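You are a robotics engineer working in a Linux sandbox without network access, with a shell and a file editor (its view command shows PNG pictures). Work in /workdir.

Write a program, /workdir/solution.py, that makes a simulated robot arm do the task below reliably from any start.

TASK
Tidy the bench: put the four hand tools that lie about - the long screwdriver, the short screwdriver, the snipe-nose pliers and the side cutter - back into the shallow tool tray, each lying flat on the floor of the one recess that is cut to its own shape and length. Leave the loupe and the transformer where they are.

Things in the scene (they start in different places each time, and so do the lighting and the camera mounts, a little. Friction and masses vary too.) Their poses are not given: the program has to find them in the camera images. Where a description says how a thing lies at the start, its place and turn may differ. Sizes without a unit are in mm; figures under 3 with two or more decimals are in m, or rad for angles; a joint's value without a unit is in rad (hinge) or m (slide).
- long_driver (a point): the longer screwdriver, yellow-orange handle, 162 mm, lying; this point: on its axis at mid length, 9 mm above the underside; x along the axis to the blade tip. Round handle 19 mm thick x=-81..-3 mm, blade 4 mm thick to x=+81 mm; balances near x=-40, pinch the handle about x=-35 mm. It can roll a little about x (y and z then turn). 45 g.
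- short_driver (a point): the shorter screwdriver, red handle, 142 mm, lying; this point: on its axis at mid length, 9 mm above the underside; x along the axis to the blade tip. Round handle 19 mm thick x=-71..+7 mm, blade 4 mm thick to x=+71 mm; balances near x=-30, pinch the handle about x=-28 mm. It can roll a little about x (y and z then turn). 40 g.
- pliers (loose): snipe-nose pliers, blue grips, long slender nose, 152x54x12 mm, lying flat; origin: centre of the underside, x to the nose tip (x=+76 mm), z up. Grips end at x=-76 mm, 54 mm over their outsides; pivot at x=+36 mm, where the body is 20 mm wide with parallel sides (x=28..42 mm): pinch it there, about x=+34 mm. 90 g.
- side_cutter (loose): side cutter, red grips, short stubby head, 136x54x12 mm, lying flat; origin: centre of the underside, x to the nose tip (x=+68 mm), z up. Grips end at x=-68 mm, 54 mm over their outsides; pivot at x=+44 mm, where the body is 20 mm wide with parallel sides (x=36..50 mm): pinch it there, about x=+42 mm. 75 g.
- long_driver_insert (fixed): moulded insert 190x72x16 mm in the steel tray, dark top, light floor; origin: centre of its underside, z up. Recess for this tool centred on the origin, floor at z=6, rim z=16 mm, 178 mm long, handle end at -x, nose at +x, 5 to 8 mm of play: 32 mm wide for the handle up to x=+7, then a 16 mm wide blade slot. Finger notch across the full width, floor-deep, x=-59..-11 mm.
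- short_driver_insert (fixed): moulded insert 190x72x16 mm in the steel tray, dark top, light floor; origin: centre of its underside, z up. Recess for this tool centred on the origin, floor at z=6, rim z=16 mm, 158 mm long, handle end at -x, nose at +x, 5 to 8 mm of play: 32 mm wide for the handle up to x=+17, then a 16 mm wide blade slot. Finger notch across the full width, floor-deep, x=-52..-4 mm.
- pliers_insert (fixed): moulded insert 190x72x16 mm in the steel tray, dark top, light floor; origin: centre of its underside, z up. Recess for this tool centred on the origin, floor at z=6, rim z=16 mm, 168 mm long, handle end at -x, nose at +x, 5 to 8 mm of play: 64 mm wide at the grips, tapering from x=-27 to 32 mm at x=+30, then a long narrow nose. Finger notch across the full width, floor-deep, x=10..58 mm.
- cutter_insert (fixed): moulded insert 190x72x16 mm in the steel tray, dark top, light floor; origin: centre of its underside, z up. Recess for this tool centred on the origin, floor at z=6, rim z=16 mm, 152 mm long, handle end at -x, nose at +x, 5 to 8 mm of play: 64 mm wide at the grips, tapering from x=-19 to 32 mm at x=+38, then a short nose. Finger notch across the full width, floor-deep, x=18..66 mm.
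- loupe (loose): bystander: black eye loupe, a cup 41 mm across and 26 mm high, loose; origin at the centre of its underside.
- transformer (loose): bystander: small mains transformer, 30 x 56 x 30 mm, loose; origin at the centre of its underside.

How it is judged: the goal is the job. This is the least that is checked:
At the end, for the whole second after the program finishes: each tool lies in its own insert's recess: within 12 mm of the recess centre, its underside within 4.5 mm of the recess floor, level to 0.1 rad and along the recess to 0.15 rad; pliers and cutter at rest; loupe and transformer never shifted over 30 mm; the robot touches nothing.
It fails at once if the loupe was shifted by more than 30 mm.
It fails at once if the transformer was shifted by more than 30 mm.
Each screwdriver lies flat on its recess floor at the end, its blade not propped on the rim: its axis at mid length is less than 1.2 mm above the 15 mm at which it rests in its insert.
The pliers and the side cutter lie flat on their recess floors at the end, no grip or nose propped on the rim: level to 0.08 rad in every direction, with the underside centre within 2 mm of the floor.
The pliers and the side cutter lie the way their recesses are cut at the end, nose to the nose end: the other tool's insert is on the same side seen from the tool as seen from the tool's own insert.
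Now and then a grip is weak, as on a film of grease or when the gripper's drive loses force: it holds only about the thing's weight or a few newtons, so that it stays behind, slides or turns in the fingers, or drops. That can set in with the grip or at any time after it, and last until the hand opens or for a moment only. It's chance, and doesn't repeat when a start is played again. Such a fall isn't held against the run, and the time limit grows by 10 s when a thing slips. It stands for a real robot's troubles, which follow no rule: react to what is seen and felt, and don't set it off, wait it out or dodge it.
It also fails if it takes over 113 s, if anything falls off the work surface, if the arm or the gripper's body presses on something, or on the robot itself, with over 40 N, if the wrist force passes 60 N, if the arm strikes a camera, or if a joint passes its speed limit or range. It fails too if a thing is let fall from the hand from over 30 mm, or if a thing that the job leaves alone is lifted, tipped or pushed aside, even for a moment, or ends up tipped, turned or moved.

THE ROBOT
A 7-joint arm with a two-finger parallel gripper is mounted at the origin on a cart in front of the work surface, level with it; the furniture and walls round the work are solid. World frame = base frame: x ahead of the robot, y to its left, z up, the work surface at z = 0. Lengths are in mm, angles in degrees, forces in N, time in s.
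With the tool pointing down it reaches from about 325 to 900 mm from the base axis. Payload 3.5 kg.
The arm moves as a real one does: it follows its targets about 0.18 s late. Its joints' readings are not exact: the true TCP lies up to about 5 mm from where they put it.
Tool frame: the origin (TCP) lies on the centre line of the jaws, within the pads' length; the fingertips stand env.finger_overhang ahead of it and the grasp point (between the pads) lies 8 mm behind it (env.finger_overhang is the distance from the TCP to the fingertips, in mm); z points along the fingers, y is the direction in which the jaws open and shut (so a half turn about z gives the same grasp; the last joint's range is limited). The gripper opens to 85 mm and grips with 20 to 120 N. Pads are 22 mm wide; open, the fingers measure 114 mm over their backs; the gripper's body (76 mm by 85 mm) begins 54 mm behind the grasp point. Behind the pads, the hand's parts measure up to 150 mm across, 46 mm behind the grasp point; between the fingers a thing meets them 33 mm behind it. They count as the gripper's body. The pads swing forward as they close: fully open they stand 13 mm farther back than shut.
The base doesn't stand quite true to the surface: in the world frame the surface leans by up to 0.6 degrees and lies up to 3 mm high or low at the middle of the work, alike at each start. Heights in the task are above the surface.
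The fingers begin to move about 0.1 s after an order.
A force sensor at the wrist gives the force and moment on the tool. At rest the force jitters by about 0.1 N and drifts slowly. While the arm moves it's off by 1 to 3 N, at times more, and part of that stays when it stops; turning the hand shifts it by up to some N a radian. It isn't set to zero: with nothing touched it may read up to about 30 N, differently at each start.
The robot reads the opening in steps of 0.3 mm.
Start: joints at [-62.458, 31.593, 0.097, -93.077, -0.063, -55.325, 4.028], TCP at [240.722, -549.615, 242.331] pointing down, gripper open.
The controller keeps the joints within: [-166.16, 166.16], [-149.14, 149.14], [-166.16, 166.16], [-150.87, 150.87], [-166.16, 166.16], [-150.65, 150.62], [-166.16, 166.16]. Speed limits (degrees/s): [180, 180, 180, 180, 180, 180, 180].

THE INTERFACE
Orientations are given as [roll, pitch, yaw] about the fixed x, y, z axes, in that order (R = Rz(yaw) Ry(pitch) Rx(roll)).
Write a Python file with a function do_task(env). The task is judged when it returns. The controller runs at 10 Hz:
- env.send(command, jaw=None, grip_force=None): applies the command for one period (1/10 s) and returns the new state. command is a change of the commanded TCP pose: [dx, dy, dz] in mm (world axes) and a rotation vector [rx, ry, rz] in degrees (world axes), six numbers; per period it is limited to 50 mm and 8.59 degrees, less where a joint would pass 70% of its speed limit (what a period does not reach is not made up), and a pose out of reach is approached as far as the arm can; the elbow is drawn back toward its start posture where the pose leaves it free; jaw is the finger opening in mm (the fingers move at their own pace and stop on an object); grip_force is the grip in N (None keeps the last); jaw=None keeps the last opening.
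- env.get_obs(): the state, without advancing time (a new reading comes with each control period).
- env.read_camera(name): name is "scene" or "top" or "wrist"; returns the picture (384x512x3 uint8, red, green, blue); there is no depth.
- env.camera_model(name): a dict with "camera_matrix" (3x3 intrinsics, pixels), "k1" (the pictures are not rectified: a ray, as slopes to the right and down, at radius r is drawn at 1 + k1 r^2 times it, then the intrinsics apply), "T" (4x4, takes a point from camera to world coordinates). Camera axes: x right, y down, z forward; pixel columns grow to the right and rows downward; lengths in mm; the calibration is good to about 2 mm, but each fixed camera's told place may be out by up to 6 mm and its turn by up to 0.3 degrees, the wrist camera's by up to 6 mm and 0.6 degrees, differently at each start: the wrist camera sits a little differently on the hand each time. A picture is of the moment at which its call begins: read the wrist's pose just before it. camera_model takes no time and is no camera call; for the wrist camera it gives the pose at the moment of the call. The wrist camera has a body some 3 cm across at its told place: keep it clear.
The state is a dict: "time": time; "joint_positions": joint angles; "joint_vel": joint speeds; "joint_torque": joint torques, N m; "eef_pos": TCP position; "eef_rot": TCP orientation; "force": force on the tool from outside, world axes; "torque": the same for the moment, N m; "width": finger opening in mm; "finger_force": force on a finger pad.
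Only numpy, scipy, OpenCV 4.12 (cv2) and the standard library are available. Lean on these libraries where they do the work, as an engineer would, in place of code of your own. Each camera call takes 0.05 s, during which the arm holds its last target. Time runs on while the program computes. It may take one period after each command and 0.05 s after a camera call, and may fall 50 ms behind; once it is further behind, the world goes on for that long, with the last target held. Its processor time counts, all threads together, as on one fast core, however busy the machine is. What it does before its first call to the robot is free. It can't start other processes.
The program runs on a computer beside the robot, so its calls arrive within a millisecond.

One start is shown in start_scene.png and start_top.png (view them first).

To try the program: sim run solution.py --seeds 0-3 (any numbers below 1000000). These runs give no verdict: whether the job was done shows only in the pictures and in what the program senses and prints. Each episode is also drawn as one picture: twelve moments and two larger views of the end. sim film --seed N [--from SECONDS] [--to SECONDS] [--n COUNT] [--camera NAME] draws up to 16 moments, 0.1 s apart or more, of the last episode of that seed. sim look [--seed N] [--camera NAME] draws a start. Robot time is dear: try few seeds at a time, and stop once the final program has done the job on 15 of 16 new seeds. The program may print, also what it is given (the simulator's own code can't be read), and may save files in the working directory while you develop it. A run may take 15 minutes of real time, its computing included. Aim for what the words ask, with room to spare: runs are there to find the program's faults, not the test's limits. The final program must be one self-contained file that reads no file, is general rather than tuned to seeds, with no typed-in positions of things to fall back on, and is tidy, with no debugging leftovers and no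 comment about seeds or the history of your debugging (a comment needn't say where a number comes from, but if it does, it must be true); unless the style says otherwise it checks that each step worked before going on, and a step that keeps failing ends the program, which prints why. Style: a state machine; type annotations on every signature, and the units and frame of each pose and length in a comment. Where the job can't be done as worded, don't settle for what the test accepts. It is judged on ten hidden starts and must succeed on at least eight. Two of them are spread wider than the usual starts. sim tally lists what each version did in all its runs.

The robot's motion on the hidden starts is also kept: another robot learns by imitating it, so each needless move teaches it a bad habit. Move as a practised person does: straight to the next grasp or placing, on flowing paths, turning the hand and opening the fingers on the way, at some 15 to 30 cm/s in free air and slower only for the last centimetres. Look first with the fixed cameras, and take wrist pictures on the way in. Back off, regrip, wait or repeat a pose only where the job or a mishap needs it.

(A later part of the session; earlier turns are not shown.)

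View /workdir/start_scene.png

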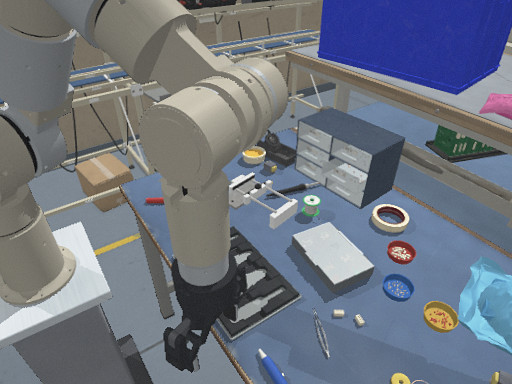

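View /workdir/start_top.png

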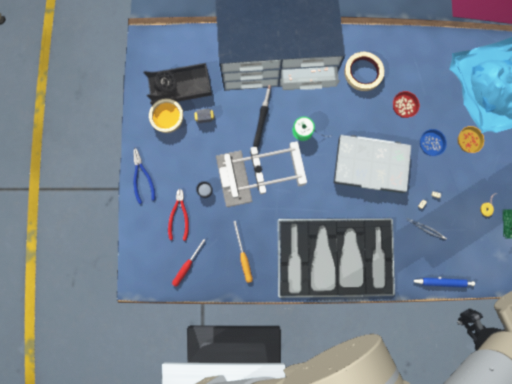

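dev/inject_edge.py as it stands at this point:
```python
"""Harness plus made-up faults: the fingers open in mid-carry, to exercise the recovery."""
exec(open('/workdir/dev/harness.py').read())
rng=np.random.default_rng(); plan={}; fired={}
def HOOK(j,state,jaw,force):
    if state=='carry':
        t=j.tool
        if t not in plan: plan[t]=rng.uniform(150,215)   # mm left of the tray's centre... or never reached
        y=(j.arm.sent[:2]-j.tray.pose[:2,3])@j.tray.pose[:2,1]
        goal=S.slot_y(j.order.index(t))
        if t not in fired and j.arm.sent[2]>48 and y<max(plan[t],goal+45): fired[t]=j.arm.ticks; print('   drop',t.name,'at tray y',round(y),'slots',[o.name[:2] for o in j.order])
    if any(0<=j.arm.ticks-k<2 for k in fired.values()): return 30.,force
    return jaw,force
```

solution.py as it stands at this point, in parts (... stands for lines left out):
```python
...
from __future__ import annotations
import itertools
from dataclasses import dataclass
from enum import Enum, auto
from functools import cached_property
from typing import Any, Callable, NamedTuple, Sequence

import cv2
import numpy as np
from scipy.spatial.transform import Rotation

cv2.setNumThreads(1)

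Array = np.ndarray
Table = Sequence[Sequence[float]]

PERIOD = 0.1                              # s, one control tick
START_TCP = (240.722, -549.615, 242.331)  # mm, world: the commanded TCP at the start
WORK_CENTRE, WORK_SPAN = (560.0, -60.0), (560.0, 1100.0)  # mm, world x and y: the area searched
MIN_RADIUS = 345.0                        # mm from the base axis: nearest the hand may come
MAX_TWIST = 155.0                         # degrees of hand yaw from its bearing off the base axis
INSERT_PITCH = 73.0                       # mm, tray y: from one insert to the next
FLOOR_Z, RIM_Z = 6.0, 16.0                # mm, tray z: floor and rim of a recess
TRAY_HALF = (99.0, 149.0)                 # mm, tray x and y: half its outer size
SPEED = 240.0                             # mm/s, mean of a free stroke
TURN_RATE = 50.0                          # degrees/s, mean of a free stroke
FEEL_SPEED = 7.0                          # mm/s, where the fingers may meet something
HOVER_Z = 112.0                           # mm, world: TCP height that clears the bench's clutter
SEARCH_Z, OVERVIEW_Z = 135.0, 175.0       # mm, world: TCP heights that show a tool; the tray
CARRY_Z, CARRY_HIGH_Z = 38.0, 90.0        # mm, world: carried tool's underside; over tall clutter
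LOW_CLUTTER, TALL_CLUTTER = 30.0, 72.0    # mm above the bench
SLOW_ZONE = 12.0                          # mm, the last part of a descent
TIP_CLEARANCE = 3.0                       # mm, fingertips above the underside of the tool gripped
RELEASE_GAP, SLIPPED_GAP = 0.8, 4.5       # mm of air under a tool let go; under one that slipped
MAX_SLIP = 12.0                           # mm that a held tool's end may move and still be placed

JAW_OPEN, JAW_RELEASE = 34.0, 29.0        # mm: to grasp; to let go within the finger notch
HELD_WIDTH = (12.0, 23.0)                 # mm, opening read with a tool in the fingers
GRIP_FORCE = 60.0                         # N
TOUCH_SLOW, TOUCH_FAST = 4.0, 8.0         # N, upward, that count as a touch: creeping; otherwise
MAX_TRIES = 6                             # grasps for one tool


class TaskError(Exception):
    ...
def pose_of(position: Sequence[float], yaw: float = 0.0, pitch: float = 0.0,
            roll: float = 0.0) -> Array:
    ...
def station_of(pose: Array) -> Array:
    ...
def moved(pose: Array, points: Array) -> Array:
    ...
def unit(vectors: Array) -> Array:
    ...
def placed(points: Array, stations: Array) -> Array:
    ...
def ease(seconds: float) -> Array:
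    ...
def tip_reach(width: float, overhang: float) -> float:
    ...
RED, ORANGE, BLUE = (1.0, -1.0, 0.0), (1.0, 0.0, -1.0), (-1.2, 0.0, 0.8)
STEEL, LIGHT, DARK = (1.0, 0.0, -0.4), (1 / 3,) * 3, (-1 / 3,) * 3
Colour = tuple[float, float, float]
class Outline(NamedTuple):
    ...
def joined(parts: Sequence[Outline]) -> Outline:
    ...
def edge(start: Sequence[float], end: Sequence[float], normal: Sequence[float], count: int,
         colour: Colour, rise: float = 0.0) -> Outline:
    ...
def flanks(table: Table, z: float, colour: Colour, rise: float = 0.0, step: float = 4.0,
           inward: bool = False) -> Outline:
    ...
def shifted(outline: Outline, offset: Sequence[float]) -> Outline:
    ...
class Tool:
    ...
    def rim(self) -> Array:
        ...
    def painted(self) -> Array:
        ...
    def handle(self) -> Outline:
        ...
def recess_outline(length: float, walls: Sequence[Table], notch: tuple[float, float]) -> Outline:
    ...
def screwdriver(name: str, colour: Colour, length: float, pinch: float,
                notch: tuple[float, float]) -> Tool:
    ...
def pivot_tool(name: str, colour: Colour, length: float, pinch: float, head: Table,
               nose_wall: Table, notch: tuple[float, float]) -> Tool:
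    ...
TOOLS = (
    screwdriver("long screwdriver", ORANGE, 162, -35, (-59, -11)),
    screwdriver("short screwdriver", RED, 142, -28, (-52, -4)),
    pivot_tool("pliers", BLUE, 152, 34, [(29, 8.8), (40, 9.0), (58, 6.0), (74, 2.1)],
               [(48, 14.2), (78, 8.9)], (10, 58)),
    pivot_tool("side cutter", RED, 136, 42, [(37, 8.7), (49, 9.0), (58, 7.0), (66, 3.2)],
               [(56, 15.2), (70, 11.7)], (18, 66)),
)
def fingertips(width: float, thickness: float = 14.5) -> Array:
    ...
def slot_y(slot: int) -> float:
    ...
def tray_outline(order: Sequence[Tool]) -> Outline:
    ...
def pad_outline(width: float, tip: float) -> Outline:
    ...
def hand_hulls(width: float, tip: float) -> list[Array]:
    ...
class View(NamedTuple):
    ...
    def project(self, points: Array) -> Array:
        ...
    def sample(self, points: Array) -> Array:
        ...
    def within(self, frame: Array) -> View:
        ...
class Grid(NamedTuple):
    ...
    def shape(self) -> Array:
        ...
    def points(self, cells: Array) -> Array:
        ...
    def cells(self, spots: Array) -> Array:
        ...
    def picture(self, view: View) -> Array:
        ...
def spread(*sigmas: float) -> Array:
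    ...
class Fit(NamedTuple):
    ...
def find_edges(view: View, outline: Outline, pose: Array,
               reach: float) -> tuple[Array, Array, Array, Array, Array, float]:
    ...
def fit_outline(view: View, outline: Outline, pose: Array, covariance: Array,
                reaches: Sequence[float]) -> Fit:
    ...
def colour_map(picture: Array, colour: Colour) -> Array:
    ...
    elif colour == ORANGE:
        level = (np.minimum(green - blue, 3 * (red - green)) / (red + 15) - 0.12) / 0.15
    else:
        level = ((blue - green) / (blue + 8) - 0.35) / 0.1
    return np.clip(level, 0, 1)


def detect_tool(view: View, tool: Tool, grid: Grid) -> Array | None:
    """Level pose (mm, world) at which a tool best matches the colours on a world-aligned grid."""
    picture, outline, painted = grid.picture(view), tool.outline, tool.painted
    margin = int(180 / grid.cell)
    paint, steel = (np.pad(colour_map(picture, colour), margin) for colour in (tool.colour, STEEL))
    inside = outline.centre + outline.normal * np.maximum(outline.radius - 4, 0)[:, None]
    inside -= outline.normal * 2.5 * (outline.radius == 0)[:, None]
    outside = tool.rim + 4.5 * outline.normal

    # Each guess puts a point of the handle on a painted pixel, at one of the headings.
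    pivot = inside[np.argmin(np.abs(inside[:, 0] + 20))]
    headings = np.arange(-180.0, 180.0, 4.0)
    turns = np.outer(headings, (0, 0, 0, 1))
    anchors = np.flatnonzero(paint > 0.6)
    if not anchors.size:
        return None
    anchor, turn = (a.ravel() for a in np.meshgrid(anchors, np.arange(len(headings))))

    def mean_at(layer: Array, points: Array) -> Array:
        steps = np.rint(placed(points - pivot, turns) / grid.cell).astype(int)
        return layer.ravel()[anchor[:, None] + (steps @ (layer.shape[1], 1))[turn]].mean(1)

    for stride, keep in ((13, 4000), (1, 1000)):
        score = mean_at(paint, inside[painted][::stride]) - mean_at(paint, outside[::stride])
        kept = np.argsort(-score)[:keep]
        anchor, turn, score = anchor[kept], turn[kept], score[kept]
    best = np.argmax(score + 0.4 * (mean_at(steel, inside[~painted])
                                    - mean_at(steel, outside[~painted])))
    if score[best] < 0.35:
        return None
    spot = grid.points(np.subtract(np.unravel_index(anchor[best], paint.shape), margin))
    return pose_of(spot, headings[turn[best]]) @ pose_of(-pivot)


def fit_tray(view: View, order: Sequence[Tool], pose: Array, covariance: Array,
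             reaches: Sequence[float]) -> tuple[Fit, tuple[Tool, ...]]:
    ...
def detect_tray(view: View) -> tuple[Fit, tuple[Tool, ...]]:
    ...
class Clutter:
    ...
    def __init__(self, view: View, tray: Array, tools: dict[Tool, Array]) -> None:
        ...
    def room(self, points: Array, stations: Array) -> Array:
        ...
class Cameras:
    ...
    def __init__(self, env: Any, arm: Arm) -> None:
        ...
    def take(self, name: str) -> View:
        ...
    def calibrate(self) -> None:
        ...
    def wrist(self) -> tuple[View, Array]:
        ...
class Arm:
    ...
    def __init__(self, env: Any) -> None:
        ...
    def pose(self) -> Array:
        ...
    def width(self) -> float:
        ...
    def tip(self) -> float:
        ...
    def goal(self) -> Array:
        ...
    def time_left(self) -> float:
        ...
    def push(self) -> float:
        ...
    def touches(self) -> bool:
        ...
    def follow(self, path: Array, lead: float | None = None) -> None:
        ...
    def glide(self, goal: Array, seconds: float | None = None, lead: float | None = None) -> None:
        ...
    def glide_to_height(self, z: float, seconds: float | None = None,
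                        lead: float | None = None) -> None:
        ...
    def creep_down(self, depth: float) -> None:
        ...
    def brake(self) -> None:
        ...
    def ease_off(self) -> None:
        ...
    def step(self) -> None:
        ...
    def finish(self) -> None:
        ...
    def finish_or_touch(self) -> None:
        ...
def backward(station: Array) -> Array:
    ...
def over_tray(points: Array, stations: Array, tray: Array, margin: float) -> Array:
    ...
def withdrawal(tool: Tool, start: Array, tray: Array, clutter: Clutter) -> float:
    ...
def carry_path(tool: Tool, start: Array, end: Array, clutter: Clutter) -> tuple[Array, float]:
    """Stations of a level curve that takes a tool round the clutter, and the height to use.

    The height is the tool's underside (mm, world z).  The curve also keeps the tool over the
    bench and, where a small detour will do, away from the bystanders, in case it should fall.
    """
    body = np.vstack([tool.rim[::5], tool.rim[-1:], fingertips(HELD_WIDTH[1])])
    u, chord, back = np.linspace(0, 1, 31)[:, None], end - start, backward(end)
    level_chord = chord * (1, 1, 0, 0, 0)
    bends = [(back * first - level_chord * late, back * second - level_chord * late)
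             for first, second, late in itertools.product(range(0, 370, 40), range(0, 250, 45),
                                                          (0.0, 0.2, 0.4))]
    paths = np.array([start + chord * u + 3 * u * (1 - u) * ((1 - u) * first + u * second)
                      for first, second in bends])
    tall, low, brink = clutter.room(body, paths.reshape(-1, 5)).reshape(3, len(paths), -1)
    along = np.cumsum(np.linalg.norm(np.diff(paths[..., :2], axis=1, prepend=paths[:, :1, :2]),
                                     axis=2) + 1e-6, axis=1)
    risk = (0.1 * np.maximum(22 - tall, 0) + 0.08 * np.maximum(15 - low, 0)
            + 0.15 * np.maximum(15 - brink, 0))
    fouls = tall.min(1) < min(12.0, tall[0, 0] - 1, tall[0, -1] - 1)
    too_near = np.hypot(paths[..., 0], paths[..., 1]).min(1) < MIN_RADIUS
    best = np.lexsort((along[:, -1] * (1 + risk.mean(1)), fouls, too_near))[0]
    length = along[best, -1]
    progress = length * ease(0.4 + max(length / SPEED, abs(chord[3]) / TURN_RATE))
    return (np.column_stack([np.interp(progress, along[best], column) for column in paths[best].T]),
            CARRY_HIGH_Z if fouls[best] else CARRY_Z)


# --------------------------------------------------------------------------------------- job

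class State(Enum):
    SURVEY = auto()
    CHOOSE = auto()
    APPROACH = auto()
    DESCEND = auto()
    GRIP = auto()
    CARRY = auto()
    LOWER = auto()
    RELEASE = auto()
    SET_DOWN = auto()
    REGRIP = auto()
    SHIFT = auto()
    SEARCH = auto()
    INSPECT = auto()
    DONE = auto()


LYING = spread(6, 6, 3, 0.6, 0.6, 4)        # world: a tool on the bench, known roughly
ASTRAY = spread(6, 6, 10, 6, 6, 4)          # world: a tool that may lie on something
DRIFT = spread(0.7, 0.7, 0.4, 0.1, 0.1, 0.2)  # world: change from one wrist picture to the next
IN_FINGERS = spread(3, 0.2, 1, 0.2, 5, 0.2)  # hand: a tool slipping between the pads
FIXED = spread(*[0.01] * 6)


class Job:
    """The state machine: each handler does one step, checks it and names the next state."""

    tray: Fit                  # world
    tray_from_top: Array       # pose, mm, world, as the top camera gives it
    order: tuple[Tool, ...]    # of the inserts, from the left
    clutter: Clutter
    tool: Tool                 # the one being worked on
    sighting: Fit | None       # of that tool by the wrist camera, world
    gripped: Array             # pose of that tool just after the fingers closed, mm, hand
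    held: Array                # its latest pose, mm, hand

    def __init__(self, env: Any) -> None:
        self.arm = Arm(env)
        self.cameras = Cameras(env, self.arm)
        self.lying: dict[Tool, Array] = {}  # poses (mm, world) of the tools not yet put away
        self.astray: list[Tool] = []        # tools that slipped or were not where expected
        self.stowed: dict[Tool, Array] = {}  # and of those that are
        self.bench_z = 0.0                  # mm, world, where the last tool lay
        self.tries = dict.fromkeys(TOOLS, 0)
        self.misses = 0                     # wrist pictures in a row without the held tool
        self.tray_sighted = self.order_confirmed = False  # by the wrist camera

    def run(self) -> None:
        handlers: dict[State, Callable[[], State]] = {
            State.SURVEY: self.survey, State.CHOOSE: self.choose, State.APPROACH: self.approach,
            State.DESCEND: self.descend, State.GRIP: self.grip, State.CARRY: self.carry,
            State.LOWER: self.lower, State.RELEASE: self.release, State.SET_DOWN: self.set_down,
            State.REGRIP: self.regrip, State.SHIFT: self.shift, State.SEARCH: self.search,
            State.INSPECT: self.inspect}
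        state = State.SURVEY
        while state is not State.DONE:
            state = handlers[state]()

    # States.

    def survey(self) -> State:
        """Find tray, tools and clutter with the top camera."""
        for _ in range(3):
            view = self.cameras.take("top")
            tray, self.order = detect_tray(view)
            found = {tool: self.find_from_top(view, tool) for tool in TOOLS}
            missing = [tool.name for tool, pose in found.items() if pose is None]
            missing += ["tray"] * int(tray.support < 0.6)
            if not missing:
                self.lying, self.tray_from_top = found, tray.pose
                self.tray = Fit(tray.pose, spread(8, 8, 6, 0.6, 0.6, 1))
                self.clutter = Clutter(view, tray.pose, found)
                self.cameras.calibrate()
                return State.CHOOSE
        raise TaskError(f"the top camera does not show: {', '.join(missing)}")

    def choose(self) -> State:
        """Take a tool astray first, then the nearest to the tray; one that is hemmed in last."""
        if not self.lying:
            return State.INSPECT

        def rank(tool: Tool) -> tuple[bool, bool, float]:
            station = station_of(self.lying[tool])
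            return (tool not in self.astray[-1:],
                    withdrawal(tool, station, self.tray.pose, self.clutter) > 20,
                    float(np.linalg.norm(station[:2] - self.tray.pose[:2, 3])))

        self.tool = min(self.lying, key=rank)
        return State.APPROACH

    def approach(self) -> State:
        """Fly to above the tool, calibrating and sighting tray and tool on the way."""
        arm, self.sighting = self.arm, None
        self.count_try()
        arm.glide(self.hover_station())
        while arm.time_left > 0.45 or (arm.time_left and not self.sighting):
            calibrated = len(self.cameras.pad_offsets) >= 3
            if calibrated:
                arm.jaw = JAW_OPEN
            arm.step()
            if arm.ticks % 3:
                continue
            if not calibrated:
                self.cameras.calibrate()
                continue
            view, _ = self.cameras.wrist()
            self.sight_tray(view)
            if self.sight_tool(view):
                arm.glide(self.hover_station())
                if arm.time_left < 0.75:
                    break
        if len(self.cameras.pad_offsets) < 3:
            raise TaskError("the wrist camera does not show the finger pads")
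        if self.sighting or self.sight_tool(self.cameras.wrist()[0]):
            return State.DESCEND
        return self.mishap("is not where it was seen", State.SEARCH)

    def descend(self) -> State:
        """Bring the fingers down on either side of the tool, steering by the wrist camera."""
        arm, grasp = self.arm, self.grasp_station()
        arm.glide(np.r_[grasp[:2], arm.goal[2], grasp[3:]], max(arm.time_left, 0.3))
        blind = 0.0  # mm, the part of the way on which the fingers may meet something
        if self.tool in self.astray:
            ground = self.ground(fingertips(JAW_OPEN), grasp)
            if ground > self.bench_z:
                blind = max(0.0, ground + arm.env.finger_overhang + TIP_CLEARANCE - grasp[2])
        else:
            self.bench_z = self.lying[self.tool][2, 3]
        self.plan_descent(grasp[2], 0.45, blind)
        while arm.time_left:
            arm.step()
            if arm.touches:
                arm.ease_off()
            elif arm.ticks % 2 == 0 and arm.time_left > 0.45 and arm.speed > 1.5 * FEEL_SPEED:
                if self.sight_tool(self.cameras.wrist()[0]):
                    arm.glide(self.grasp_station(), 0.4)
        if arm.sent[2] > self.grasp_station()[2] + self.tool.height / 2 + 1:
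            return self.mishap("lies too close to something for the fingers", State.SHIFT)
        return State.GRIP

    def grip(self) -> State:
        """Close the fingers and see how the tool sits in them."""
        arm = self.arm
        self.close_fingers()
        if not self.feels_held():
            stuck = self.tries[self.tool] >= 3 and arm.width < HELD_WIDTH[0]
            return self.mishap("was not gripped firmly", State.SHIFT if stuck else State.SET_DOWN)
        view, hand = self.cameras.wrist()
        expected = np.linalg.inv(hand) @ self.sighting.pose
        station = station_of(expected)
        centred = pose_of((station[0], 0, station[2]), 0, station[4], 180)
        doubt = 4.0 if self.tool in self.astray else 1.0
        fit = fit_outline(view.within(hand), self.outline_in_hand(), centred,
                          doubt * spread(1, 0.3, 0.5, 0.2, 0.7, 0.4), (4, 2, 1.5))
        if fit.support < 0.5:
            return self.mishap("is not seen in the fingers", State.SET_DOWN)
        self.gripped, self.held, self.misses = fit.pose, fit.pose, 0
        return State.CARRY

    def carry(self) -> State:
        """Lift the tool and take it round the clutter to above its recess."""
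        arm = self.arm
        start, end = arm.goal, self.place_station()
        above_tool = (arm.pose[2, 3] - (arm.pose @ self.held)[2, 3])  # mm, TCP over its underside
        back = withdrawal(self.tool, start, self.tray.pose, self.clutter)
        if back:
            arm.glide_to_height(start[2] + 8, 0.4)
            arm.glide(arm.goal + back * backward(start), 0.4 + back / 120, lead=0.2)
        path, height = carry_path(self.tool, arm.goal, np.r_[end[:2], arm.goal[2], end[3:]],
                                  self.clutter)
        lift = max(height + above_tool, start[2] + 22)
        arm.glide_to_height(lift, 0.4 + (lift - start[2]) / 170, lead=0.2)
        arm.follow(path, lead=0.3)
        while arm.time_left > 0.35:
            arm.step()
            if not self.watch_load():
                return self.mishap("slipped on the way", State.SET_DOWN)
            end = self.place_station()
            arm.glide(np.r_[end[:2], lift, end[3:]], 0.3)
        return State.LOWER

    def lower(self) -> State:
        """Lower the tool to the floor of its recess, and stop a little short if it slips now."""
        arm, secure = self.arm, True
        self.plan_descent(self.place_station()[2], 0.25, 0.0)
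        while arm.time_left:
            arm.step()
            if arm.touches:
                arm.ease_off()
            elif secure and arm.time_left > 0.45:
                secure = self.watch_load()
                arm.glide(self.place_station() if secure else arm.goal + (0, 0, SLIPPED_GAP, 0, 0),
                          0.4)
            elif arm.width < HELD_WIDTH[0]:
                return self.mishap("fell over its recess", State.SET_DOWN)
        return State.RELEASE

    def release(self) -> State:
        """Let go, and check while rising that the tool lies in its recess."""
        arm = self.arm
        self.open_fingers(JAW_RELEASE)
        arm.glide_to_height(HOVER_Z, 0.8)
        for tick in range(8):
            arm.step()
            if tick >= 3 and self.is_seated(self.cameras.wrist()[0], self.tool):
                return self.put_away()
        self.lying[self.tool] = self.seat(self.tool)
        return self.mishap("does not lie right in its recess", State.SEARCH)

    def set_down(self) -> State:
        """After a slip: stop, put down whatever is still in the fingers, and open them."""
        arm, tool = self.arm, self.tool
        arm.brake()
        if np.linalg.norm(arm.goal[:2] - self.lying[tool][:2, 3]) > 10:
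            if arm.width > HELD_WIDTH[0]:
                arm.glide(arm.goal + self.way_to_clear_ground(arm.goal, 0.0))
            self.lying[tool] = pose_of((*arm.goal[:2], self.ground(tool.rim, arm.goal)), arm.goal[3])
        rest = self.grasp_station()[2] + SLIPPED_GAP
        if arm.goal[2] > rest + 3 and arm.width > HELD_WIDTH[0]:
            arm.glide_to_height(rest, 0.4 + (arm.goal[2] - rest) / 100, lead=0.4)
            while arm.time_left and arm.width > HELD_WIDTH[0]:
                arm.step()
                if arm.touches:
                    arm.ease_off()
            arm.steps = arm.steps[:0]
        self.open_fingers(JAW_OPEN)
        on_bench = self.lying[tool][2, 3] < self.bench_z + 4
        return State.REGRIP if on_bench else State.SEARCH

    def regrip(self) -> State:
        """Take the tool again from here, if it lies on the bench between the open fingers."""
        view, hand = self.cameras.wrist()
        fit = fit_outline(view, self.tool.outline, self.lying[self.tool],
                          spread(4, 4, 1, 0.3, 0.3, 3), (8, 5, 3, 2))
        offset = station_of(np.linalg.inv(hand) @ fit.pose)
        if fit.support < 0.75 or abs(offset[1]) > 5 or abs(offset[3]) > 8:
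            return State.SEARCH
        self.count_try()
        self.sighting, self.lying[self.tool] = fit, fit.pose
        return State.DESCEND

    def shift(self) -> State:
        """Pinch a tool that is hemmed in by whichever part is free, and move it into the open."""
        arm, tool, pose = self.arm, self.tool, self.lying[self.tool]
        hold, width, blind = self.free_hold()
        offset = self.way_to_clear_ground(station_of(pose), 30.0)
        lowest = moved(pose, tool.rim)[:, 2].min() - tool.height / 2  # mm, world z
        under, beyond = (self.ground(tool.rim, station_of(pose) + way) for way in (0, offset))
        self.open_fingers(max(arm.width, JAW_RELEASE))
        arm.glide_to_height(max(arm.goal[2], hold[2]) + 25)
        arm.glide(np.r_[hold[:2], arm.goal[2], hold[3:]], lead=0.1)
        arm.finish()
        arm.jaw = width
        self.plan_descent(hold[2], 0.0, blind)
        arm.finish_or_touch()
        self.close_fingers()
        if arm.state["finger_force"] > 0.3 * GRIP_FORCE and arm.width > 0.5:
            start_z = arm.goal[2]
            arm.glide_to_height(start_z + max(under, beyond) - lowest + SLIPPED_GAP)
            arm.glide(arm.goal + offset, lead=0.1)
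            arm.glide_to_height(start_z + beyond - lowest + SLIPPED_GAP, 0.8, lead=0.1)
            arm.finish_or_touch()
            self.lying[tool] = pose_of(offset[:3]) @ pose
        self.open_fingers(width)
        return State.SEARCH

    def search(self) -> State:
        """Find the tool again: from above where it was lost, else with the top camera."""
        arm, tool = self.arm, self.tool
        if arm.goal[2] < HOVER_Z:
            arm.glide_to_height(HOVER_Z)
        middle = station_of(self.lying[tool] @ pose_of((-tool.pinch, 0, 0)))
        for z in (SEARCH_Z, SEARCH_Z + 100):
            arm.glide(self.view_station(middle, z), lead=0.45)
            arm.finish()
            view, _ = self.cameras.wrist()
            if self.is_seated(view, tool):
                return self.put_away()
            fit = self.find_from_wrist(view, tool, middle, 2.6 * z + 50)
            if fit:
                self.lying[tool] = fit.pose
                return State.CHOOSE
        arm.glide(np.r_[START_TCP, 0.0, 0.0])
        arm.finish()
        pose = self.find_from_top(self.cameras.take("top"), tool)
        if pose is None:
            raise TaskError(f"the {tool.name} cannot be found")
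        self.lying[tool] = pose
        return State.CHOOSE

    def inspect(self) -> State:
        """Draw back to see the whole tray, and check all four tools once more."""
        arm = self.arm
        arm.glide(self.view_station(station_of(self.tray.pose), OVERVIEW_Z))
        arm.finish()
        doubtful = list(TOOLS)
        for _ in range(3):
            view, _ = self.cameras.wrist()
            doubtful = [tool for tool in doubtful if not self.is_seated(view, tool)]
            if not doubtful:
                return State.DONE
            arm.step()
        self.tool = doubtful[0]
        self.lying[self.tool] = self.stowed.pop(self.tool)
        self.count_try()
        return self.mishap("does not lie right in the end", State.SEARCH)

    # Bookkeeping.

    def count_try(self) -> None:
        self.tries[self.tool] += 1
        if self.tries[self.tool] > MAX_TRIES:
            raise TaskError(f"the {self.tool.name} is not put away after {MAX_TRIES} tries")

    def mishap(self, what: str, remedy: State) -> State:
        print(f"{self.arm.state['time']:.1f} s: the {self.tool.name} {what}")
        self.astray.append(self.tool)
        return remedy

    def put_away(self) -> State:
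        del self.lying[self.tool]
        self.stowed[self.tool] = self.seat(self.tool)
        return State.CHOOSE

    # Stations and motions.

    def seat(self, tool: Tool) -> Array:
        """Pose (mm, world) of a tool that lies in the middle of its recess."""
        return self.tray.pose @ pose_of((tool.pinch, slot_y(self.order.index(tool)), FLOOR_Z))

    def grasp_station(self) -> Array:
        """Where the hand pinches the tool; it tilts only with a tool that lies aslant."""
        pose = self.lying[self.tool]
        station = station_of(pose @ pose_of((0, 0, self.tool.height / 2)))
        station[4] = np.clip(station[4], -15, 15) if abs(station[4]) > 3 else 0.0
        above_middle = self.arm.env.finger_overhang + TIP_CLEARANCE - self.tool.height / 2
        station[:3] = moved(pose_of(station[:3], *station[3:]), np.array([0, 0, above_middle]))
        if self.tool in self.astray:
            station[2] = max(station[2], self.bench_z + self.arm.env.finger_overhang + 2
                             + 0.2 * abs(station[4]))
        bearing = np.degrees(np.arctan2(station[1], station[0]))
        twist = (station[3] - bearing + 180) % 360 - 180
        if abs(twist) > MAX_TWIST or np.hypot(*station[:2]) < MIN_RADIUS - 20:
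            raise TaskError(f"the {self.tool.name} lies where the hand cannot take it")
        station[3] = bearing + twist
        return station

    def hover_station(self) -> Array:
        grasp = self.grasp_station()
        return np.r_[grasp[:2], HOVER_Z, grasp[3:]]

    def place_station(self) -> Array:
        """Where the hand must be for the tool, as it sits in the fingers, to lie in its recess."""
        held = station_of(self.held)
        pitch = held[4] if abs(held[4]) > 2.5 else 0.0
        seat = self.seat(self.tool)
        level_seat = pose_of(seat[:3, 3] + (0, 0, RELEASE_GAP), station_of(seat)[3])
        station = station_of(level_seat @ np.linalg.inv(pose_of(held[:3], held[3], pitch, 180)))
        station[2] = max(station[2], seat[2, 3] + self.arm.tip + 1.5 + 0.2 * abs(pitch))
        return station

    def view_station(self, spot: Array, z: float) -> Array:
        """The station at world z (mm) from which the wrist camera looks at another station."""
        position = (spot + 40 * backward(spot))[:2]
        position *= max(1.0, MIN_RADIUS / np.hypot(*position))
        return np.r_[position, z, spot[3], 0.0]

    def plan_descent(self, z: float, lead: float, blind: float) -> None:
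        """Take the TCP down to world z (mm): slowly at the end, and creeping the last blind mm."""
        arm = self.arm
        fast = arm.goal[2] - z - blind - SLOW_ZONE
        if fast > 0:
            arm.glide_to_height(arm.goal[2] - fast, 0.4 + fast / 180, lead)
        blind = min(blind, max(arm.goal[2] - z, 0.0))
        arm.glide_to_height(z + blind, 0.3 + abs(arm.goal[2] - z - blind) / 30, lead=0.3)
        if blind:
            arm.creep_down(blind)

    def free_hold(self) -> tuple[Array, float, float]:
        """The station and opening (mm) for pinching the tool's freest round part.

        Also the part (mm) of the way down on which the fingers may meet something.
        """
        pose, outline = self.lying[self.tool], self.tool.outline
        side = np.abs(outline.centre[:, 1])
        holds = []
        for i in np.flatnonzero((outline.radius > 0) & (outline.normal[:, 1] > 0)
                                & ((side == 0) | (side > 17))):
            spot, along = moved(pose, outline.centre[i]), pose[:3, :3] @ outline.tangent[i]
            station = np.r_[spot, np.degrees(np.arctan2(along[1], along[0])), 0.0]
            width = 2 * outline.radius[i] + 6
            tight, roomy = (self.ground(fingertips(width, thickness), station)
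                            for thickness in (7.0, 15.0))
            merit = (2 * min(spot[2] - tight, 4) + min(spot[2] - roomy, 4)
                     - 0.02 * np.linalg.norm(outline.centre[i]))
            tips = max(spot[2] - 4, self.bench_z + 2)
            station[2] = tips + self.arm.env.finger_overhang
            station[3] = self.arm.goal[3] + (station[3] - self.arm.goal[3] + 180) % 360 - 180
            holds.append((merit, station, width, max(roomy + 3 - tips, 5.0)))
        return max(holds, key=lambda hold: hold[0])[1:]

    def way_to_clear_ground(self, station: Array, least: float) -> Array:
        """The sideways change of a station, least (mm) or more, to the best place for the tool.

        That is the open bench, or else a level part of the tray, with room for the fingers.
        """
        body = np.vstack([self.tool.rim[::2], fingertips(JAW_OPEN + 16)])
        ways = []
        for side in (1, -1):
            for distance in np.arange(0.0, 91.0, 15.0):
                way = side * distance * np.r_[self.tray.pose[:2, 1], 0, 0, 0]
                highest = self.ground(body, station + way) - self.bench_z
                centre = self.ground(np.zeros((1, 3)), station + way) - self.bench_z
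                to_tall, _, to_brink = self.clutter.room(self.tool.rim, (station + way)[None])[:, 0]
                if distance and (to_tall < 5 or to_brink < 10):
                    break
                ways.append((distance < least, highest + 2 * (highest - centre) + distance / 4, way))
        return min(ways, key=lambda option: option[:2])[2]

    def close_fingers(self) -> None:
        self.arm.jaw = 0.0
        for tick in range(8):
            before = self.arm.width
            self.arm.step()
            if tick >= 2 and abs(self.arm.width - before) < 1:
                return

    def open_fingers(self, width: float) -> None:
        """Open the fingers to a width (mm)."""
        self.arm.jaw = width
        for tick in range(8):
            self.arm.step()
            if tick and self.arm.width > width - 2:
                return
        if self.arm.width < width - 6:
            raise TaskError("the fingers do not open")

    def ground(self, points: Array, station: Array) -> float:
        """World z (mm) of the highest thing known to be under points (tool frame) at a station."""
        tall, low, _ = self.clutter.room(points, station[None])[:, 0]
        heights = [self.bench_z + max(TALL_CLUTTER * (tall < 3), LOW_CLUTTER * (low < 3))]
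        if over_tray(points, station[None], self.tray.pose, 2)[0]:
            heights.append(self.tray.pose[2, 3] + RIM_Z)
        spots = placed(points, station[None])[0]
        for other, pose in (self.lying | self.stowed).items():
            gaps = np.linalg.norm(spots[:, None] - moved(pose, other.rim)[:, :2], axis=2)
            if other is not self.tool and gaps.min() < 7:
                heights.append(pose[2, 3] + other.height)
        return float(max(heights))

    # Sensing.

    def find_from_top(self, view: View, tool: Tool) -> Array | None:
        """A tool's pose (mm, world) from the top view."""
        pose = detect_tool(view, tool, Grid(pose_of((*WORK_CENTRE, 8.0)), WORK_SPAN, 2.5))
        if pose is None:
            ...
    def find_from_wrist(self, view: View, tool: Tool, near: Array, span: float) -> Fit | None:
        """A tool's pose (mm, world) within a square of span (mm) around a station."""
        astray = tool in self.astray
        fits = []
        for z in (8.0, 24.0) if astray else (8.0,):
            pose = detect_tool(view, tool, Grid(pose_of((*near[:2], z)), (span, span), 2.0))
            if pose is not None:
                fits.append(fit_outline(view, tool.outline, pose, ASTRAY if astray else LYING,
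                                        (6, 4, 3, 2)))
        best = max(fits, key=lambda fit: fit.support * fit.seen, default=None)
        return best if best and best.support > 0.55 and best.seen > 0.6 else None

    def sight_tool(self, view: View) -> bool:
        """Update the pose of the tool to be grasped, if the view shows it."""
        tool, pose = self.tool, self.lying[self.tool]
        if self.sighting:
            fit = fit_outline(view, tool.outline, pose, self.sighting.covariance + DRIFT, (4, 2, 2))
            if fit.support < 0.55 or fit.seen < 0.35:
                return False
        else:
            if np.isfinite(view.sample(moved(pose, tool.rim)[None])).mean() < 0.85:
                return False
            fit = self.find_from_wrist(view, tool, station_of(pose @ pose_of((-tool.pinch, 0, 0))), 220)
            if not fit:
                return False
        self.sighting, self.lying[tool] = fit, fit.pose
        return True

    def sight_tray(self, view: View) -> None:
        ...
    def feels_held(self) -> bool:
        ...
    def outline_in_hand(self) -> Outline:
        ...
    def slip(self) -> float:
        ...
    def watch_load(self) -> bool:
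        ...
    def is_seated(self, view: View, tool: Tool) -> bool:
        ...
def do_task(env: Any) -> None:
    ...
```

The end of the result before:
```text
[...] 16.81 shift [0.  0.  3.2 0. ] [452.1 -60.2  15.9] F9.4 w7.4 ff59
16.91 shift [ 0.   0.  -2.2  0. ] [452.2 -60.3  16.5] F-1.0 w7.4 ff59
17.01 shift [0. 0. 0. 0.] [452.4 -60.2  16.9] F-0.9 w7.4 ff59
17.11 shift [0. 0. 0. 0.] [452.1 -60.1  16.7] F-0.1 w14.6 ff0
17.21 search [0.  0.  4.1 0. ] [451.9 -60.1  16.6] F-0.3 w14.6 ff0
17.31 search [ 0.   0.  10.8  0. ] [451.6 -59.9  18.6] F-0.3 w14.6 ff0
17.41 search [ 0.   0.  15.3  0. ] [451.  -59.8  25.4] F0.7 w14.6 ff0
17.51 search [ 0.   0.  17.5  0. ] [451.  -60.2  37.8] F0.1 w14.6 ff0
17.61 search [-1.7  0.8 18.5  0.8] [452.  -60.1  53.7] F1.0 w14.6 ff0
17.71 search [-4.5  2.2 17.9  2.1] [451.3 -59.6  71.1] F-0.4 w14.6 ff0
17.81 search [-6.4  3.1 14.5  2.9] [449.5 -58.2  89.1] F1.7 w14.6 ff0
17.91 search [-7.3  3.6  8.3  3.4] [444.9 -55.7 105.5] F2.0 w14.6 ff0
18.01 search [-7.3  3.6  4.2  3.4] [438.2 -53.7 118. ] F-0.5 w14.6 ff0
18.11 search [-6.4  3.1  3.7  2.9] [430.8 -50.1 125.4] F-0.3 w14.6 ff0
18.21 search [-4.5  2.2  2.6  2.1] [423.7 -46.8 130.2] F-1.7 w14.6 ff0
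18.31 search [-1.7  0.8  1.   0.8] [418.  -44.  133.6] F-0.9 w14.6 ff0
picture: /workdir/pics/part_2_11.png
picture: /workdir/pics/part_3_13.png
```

```bash
cd /workdir; python3 dev/show.py data/r_2179842.pkl f 15 58 | grep -v " tray " | grep -E "search|grip|approach"; python3 dev/show.py data/r_2179842.pkl p 15.4 21.5
```

View /workdir/m.png

```text
16.47 search plier is_seated [ 474.1 -343.5   10.6   -2.    -0.2] 0.00 0.00 z=129
16.47 search plier find_from_wrist [343.4 -42.8  19.2 174.8  -4. ] 0.34 0.90 z=129
17.32 search plier is_seated [ 473.9 -344.4   11.    -2.    -0.2] 0.00 0.00 z=222
17.32 search plier find_from_wrist [462.9 -70.4  -6.2 -11.1  -3.4] 0.49 1.00 z=222
17.32 search plier find_from_wrist [468.9 -70.8  14.2 -10.9  -2.4] 0.51 1.00 z=222
20.07 search plier find_from_top [472.1 -69.8   2.  -16.   -0. ] 0.56 1.00 z=241
22.07 approach plier find_from_wrist [472.7 -77.   12.2 -14.9   6.7] 0.83 1.00 z=166
22.07 approach plier find_from_wrist [472.8 -83.3  21.4 -18.3   1.3] 0.77 1.00 z=166
22.42 approach plier sight_tool [472.9 -74.6  10.1 -14.4   7.7] 0.46 1.00 z=145
22.77 approach plier sight_tool [472.6 -73.6   8.8 -14.9   6.9] 0.47 0.90 z=128
30.52 search plier is_seated [ 474.5 -343.4   10.5   -1.9   -0.4] 0.00 0.00 z=134
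30.52 search plier find_from_wrist [459.5 -70.8  -5.5 -11.9  -1.3] 0.55 0.91 z=134
30.52 search plier find_from_wrist [459.6 -70.7   9.3 -11.3  -1.8] 0.56 0.91 z=134
30.67 approach plier find_from_wrist [459.9 -70.3  -7.5 -12.   -2.6] 0.59 0.94 z=136
30.67 approach plier find_from_wrist [459.1 -70.7   7.2 -11.5  -2.8] 0.49 0.91 z=136
38.27 search plier is_seated [ 474.7 -343.2   10.7   -1.9   -0.4] 0.00 0.00 z=131
38.27 search plier find_from_wrist [465.1 -68.9   4.3 -12.   -2.2] 0.96 1.00 z=131
38.27 search plier find_from_wrist [465.1 -68.9   8.3 -11.9  -4.2] 0.96 1.00 z=131
38.62 approach plier find_from_wrist [465.  -69.    3.4 -12.   -1.7] 0.97 0.98 z=132
38.62 approach plier find_from_wrist [465.1 -69.3   6.9 -12.1  -3.5] 0.96 0.98 z=132
46.57 search plier is_seated [ 473.9 -343.4   11.    -2.    -0.3] 0.00 0.00 z=125
46.57 search plier find_from_wrist [453.3 -52.8  -4.  -30.5  -2. ] 0.36 0.97 z=125
46.57 search plier find_from_wrist [459.5 -53.9  21.8 -30.2   2.4] 0.46 1.00 z=125
47.42 search plier is_seated [ 474.  -344.4   11.3   -2.    -0.3] 0.00 0.00 z=221
47.42 search plier find_from_wrist [460.5 -58.2   6.7 -31.4   0.5] 0.47 1.00 z=221
47.42 search plier find_from_wrist [461.2 -58.   13.9 -31.1  -2.6] 0.51 1.00 z=221
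50.17 search plier find_from_top [464.3 -57.7   2.  -33.5  -0. ] 0.58 1.00 z=241
51.92 approach plier find_from_wrist [467.3 -65.3   8.4 -35.3   3.1] 0.66 0.82 z=180
51.92 approach plier find_from_wrist [463.4 -74.8  20.6 -40.9  -2.2] 0.74 0.76 z=180
52.27 approach plier sight_tool [465.2 -65.3  11.5 -38.4   1.1] 0.69 1.00 z=159
52.62 approach plier sight_tool [465.7 -61.1   7.4 -37.5   2.4] 0.58 0.89 z=139
56.32 grip plier grip [-2.  -0.4 14.2  0.4 -2.6] 0.29 0.09 z=19
57.77 search plier is_seated [ 473.8 -343.9   10.4   -1.9   -0.4] 0.00 0.00 z=132
57.77 search plier find_from_wrist [462.4 -54.6   5.7 -36.    4.8] 0.94 0.96 z=132
57.77 search plier find_from_wrist [461.4 -56.8  18.8 -32.3   0.1] 0.49 0.97 z=132
```

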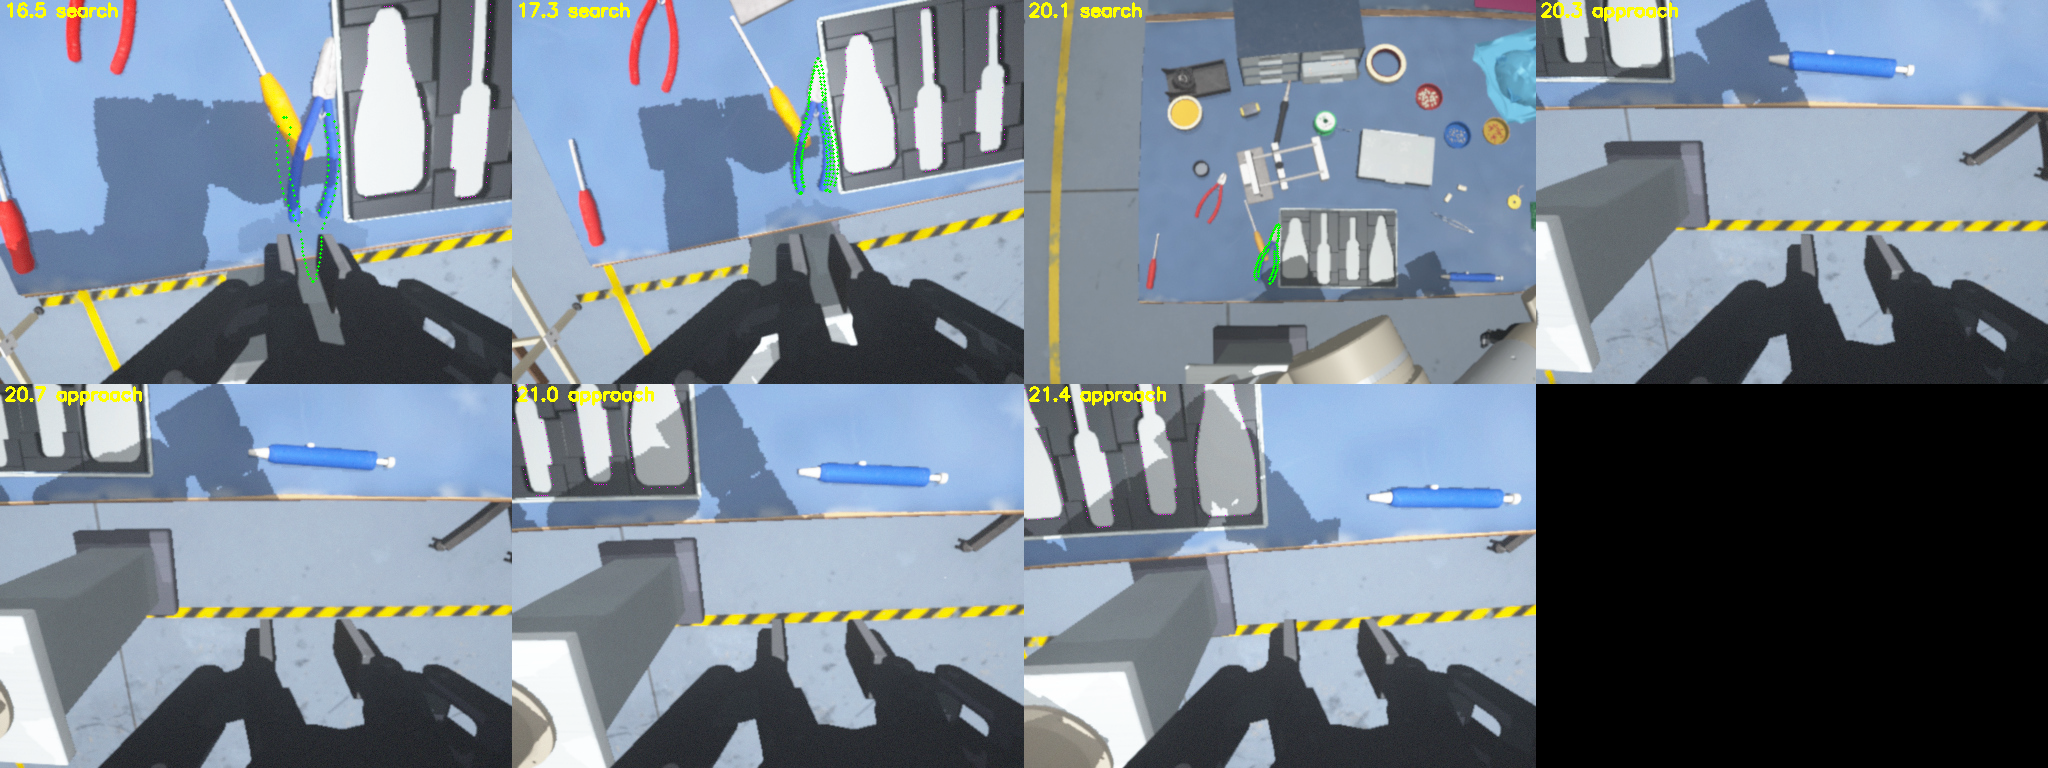

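```bash
cd /workdir; python3 - <<'E'
exec(open('dev/ed.py').read())
rep('''def detect_tool(view: View, tool: Tool, grid: Grid) -> Array | None:
    """Level pose (mm, world) at which a tool best matches the colours on a world-aligned grid."""''','''def detect_tool(view: View, tool: Tool, grid: Grid, roll: float = 0.0) -> Array | None:
    """Pose (mm, world) at which a tool best matches the colours on a world-aligned grid.

    The tool is taken to lie along the grid's plane, turned about its length by roll (degrees).
    """''')
rep("    outside = tool.rim + 4.5 * outline.normal\n","    rolled = pose_of((0, 0, 0), roll=roll)\n    inside, outside = moved(rolled, inside), moved(rolled, tool.rim + 4.5 * outline.normal)\n")
rep("@ pose_of(-pivot)","@ pose_of(-pivot * (1, 1, 0) - (0, 0, inside[:, 2].mean())) @ rolled")
rep("return pose_of(spot, headings[turn[best]]) @ pose_of(-pivot * (1, 1, 0) - (0, 0, inside[:, 2].mean())) @ rolled","offset = (-pivot[0], -pivot[1], -inside[:, 2].mean())\n    return pose_of(spot, headings[turn[best]]) @ pose_of(offset) @ rolled")
rep('''        fits = []
        for z in (8.0, 24.0) if astray else (8.0,):
            pose = detect_tool(view, tool, Grid(pose_of((*near[:2], z)), (span, span), 2.0))
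''','''        fits = []
        for z, roll in ((8, 0), (24, 0), (18, 28), (18, -28))[:4 if astray else 1]:
            grid = Grid(pose_of((*near[:2], self.bench_z + z)), (span, span), 2.0)
            pose = detect_tool(view, tool, grid, roll)
''')
rep("(6, 4, 3, 2)))\n        best","(6, 6, 4, 3, 2)))\n        best")
# search hands its sighting on
rep("                self.lying[tool] = fit.pose\n                return State.CHOOSE","                self.sighting, self.lying[tool] = fit._replace(covariance=ASTRAY), fit.pose\n                return State.APPROACH")
rep("        self.lying[tool] = pose\n        return State.CHOOSE","        self.sighting, self.lying[tool] = None, pose\n        return State.APPROACH")
between("    def choose(","    def approach(",'''    def choose(self) -> State:
        """Take the tool nearest to the tray, unless another tool bars its way out."""
        if not self.lying:
            return State.INSPECT

        def rank(tool: Tool) -> tuple[bool, float]:
            station = station_of(self.lying[tool])
            back = withdrawal(tool, station, self.tray.pose, self.clutter)
            barred = back > 0 and self.tools_under(tool, tool.rim, station + back * backward(station))
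            return bool(barred), float(np.linalg.norm(station[:2] - self.tray.pose[:2, 3]))

        self.tool, self.sighting = min(self.lying, key=rank), None
        return State.APPROACH

''')
rep("        arm, self.sighting = self.arm, None\n","        arm = self.arm\n")
between("        spots = placed(points, station[None])[0]\n        for other","    # Sensing.",'''        return float(max(heights + self.tools_under(self.tool, points, station)))

    def tools_under(self, tool: Tool, points: Array, station: Array) -> list[float]:
        """World z (mm) of the tops of other tools under points (tool's frame) at a station."""
        spots = placed(points, station[None])[0]
        return [pose[2, 3] + other.height for other, pose in (self.lying | self.stowed).items()
                if other is not tool and cdist(spots, moved(pose, other.rim)[:, :2]).min() < 7]

''')
rep("from scipy.spatial.transform","from scipy.spatial.distance import cdist\nfrom scipy.spatial.transform")
between("        blind = 0.0  # mm, the part","        return State.GRIP",'''        blind = 0.0  # mm, the part of the way on which the fingers may meet something
        ground = self.ground(fingertips(JAW_OPEN), grasp)
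        if self.tool not in self.astray:
            self.bench_z = self.lying[self.tool][2, 3]
        elif ground > self.bench_z:
            arm.jaw = JAW_TIGHT
            blind = max(0.0, ground + arm.env.finger_overhang + TIP_CLEARANCE - grasp[2])
        self.plan_descent(grasp[2], 0.45, blind)
        misses = 0
        while arm.time_left:
            arm.step()
            if arm.touches:
                arm.ease_off()
            elif arm.ticks % 2 == 0 and arm.time_left > 0.45 and arm.speed > 1.5 * FEEL_SPEED:
                misses = 0 if self.sight_tool(self.cameras.wrist()[0]) else misses + 1
                if misses >= 2 and arm.sent[2] > grasp[2] + 15:
                    arm.brake()
                    return self.mishap("has gone from under the hand", State.SEARCH)
                arm.glide(self.grasp_station(), 0.4)
        if arm.sent[2] > self.grasp_station()[2] + self.tool.height / 2 - 1:
            return self.mishap("lies too close to something for the fingers", State.SHIFT)
''')
rep("JAW_OPEN, JAW_RELEASE = 34.0, 29.0        # mm: to grasp; to let go within the finger notch","JAW_OPEN, JAW_TIGHT = 34.0, 28.0          # mm: to grasp; in the finger notch or a tight place")
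rep("JAW_RELEASE","JAW_TIGHT")
rep('''            stuck = self.tries[self.tool] >= 3 and arm.width < HELD_WIDTH[0]
            return self.mishap("was not gripped firmly", State.SHIFT if stuck else State.SET_DOWN)
''','''            weak = HELD_WIDTH[0] < arm.width < HELD_WIDTH[1]
            return self.mishap("was not gripped firmly", State.SET_DOWN if weak else remedy)
''')
rep('''        self.close_fingers()
        if not self.feels_held():''','''        piled = self.tool in self.astray and self.ground(self.tool.rim, arm.goal) > self.bench_z
        remedy = State.SHIFT if piled else State.SET_DOWN
        self.close_fingers()
        if not self.feels_held():''')
rep('"is not seen in the fingers", State.SET_DOWN','"is not seen in the fingers", remedy')
rep('''            arm.glide_to_height(start_z + max(under, beyond) - lowest + SLIPPED_GAP)
''','''            arm.glide_to_height(start_z + max(under, beyond, lowest) - lowest + SLIPPED_GAP)
            for _ in range(4):
                arm.step()
''')
rep("arm.glide_to_height(start_z + beyond - lowest + SLIPPED_GAP, 0.8, lead=0.1)","arm.glide_to_height(start_z + beyond - lowest + SLIPPED_GAP, 0.9, lead=0.1)")
rep("fit.support < 0.55 or fit.seen < 0.35","fit.support < 0.5 or fit.seen < 0.3")
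rep('''            fit = fit_outline(view, tool.outline, pose, self.sighting.covariance + DRIFT, (4, 2, 2))''','''            fit = fit_outline(view, tool.outline, pose, self.sighting.covariance + DRIFT, (5, 3, 2))''')
done()
E
python3 dev/t_top.py 0 6 | cut -c1-100; sim run dev/inject_edge.py --seeds 11,13,14 | grep -v drawn
```

```text
0 1.0 ['si', 'sh', 'lo', 'pl'] [0.95 1.   0.98 1.  ] [(0.0, 38.0), (0.0, 38.0), (0.0, 38.0), (0.0, 3
1 0.99 ['lo', 'sh', 'pl', 'si'] [0.99 1.   0.98 1.  ] [(0.0, 38.0), (0.0, 38.0), (0.0, 38.0), (0.0, 
2 0.98 ['si', 'lo', 'pl', 'sh'] [0.82 0.86 0.94 0.98] [(60.0, 38.0), (0.0, 38.0), (0.0, 38.0), (0.0,
3 1.0 ['pl', 'si', 'lo', 'sh'] [0.9  0.98 0.98 0.98] [(0.0, 38.0), (0.0, 38.0), (0.0, 38.0), (0.0, 3
4 1.0 ['pl', 'lo', 'sh', 'si'] [1.   1.   0.98 1.  ] [(0.0, 38.0), (0.0, 38.0), (0.0, 38.0), (0.0, 3
5 1.0 ['sh', 'pl', 'si', 'lo'] [0.93 0.89 0.96 0.98] [(0.0, 38.0), (0.0, 38.0), (0.0, 38.0), (0.0, 3
seed 11: ran (99.8 s, 0.5 s of it while the program computed)
  peaks (forces smoothed over 0.04 s; joint_speed as a share of its limit): {'wrist_N': 18.57, 'joint_speed': 0.2}
  printed:
       drop side cutter at tray y 137 slots ['sh', 'pl', 'lo', 'si']
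    6.9 s: the side cutter slipped on the way
       drop long screwdriver at tray y 174 slots ['sh', 'pl', 'lo', 'si']
    21.8 s: the long screwdriver slipped on the way
       drop pliers at tray y 191 slots ['sh', 'pl', 'lo', 'si']
    36.4 s: the pliers slipped on the way
    42.7 s: the pliers slipped on the way
       drop short screwdriver at tray y 185 slots ['sh', 'pl', 'lo', 'si']
    58.9 s: the short screwdriver slipped on the way
    63.6 s: the short screwdriver lies too close to something for the fingers
    71.0 s: the short screwdriver lies too close to something for the fingers
    78.4 s: the short screwdriver lies too close to something for the fingers
    85.9 s: the short screwdriver lies too close to something for the fingers
    93.6 s: the short screwdriver lies too close to something for the fingers
    Stopped: the short screwdriver is not put away after 6 tries.
    [(0.0, 'approach'), (6.9, 'set_down'), (7.6, 'search'), (8.7, 'approach'), (15.4, 'approach'), (21.8, 'set_down'), (22.5, 'search'), (23.3, 'approach'), (29.7, 'approach'), (36.4, 'set_down'), (37.1, 'regrip'), (37.1, 'search'), (38.2, 'approach'), (42.7, 'set_down'), (43.0, 'search'), (44.1, 'approach'), (51.8, 'approach'), (58.9, 'set_down'), (59.6, 'regrip'), (59.6, 'search'), (60.5, 'approach'), (63.6, 'shift'), (67.4, 'search'), (68.2, 'approach'), (71.0, 'shift'), (74.8, 'search'), (75.6, 'approach'), (78.4, 'shift'), (82.2, 'search'), (83.0, 'approach'), (85.9, 'shift'), (89.7, 'search'), (90.5, 'approach'), (93.6, 'shift'), (97.4, 'search'), (98.2, 'approach')]
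    pads [-6.2  1.7  1.1] max push (19.4, 'shift', 66.6)
       long screwdriver [ 0.5  0.1 -0.8 -0.3  0.2] 0.97
       short screwdriver [ 0. -0.  0.  0.  0.] 0.0
       pliers [ 0.3 -0.1 -0.8 -0.1  0. ] 1.0
       side cutter [ 2.7 -0.7 -1.3  0.1 -0.1] 1.0
    /workdir/data/r_2186117.pkl
seed 13: ran (70.69 s, 0.44 s of it while the program computed)
  peaks (forces smoothed over 0.04 s; joint_speed as a share of its limit): {'wrist_N': 15.06, 'joint_speed': 0.24}
  printed:
       drop long screwdriver at tray y 169 slots ['si', 'lo', 'sh', 'pl']
    6.8 s: the long screwdriver slipped on the way
       drop pliers at tray y 165 slots ['si', 'lo', 'sh', 'pl']
    21.2 s: the pliers slipped on the way
       drop side cutter at tray y 176 slots ['si', 'lo', 'sh', 'pl']
    38.2 s: the side cutter slipped on the way
    45.0 s: the side cutter slipped on the way
       drop short screwdriver at tray y 173 slots ['si', 'lo', 'sh', 'pl']
    60.6 s: the short screwdriver slipped on the way
    All four tools lie in their recesses.
    [(0.0, 'approach'), (6.8, 'set_down'), (7.5, 'search'), (8.3, 'approach'), (16.2, 'approach'), (21.2, 'set_down'), (21.9, 'search'), (22.9, 'approach'), (32.3, 'approach'), (38.2, 'set_down'), (39.0, 'search'), (40.0, 'approach'), (45.0, 'set_down'), (45.4, 'regrip'), (45.4, 'search'), (46.6, 'approach'), (54.4, 'approach'), (60.6, 'set_down'), (61.4, 'search'), (62.1, 'approach'), (68.3, 'inspect')]
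    pads [-1.6  3.1 -2.9] max push (15.2, 'descend', 44.2)
       long screwdriver [-0.3 -0.3 -0.   0.1 -0.1] 1.0
       short screwdriver [ 0.9 -0.2 -0.2 -0.6 -0.1] 1.0
       pliers [-0.8 -0.5 -0.1  0.  -0.2] 1.0
       side cutter [-0.9 -1.7 -0.2  0.   0. ] 1.0
    /workdir/data/r_2184628.pkl
seed 14: ran (74.9 s, 0.35 s of it while the program computed)
  peaks (forces smoothed over 0.04 s; joint_speed as a share of its limit): {'wrist_N': 15.44, 'joint_speed': 0.29}
  printed:
       drop side cutter at tray y 165 slots ['sh', 'si', 'lo', 'pl']
    5.8 s: the side cutter slipped on the way
    11.6 s: the side cutter lies too close to something for the fingers
       drop long screwdriver at tray y 147 slots ['sh', 'si', 'lo', 'pl']
    29.4 s: the long screwdriver slipped on the way
       drop short screwdriver at tray y 184 slots ['sh', 'si', 'lo', 'pl']
    45.1 s: the short screwdriver slipped on the way
    51.3 s: the short screwdriver slipped on the way
       drop pliers at tray y 143 slots ['sh', 'si', 'lo', 'pl']
    61.8 s: the pliers slipped on the way
    All four tools lie in their recesses.
    [(0.0, 'approach'), (5.8, 'set_down'), (6.5, 'search'), (7.6, 'approach'), (11.6, 'shift'), (16.7, 'search'), (17.9, 'approach'), (23.8, 'approach'), (29.4, 'set_down'), (30.1, 'search'), (30.9, 'approach'), (37.6, 'approach'), (45.1, 'set_down'), (45.8, 'regrip'), (45.8, 'search'), (46.7, 'approach'), (51.3, 'set_down'), (51.6, 'regrip'), (55.1, 'approach'), (61.8, 'set_down'), (62.5, 'search'), (63.5, 'approach'), (72.3, 'inspect')]
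    pads [-4.1  1.6 -0.8] max push (15.7, 'grip', 27.3)
       long screwdriver [-0.2 -6.9  1.3  0.8 -0. ] 1.0
       short screwdriver [-1.   4.4  1.6  0.4  0. ] 1.0
       pliers [ 3.  -2.8  0.6  0.8 -0. ] 1.0
       side cutter [-1.7 -0.2  0.3  0.4  0.1] 1.0
    /workdir/data/r_2184644.pkl
3 run
```

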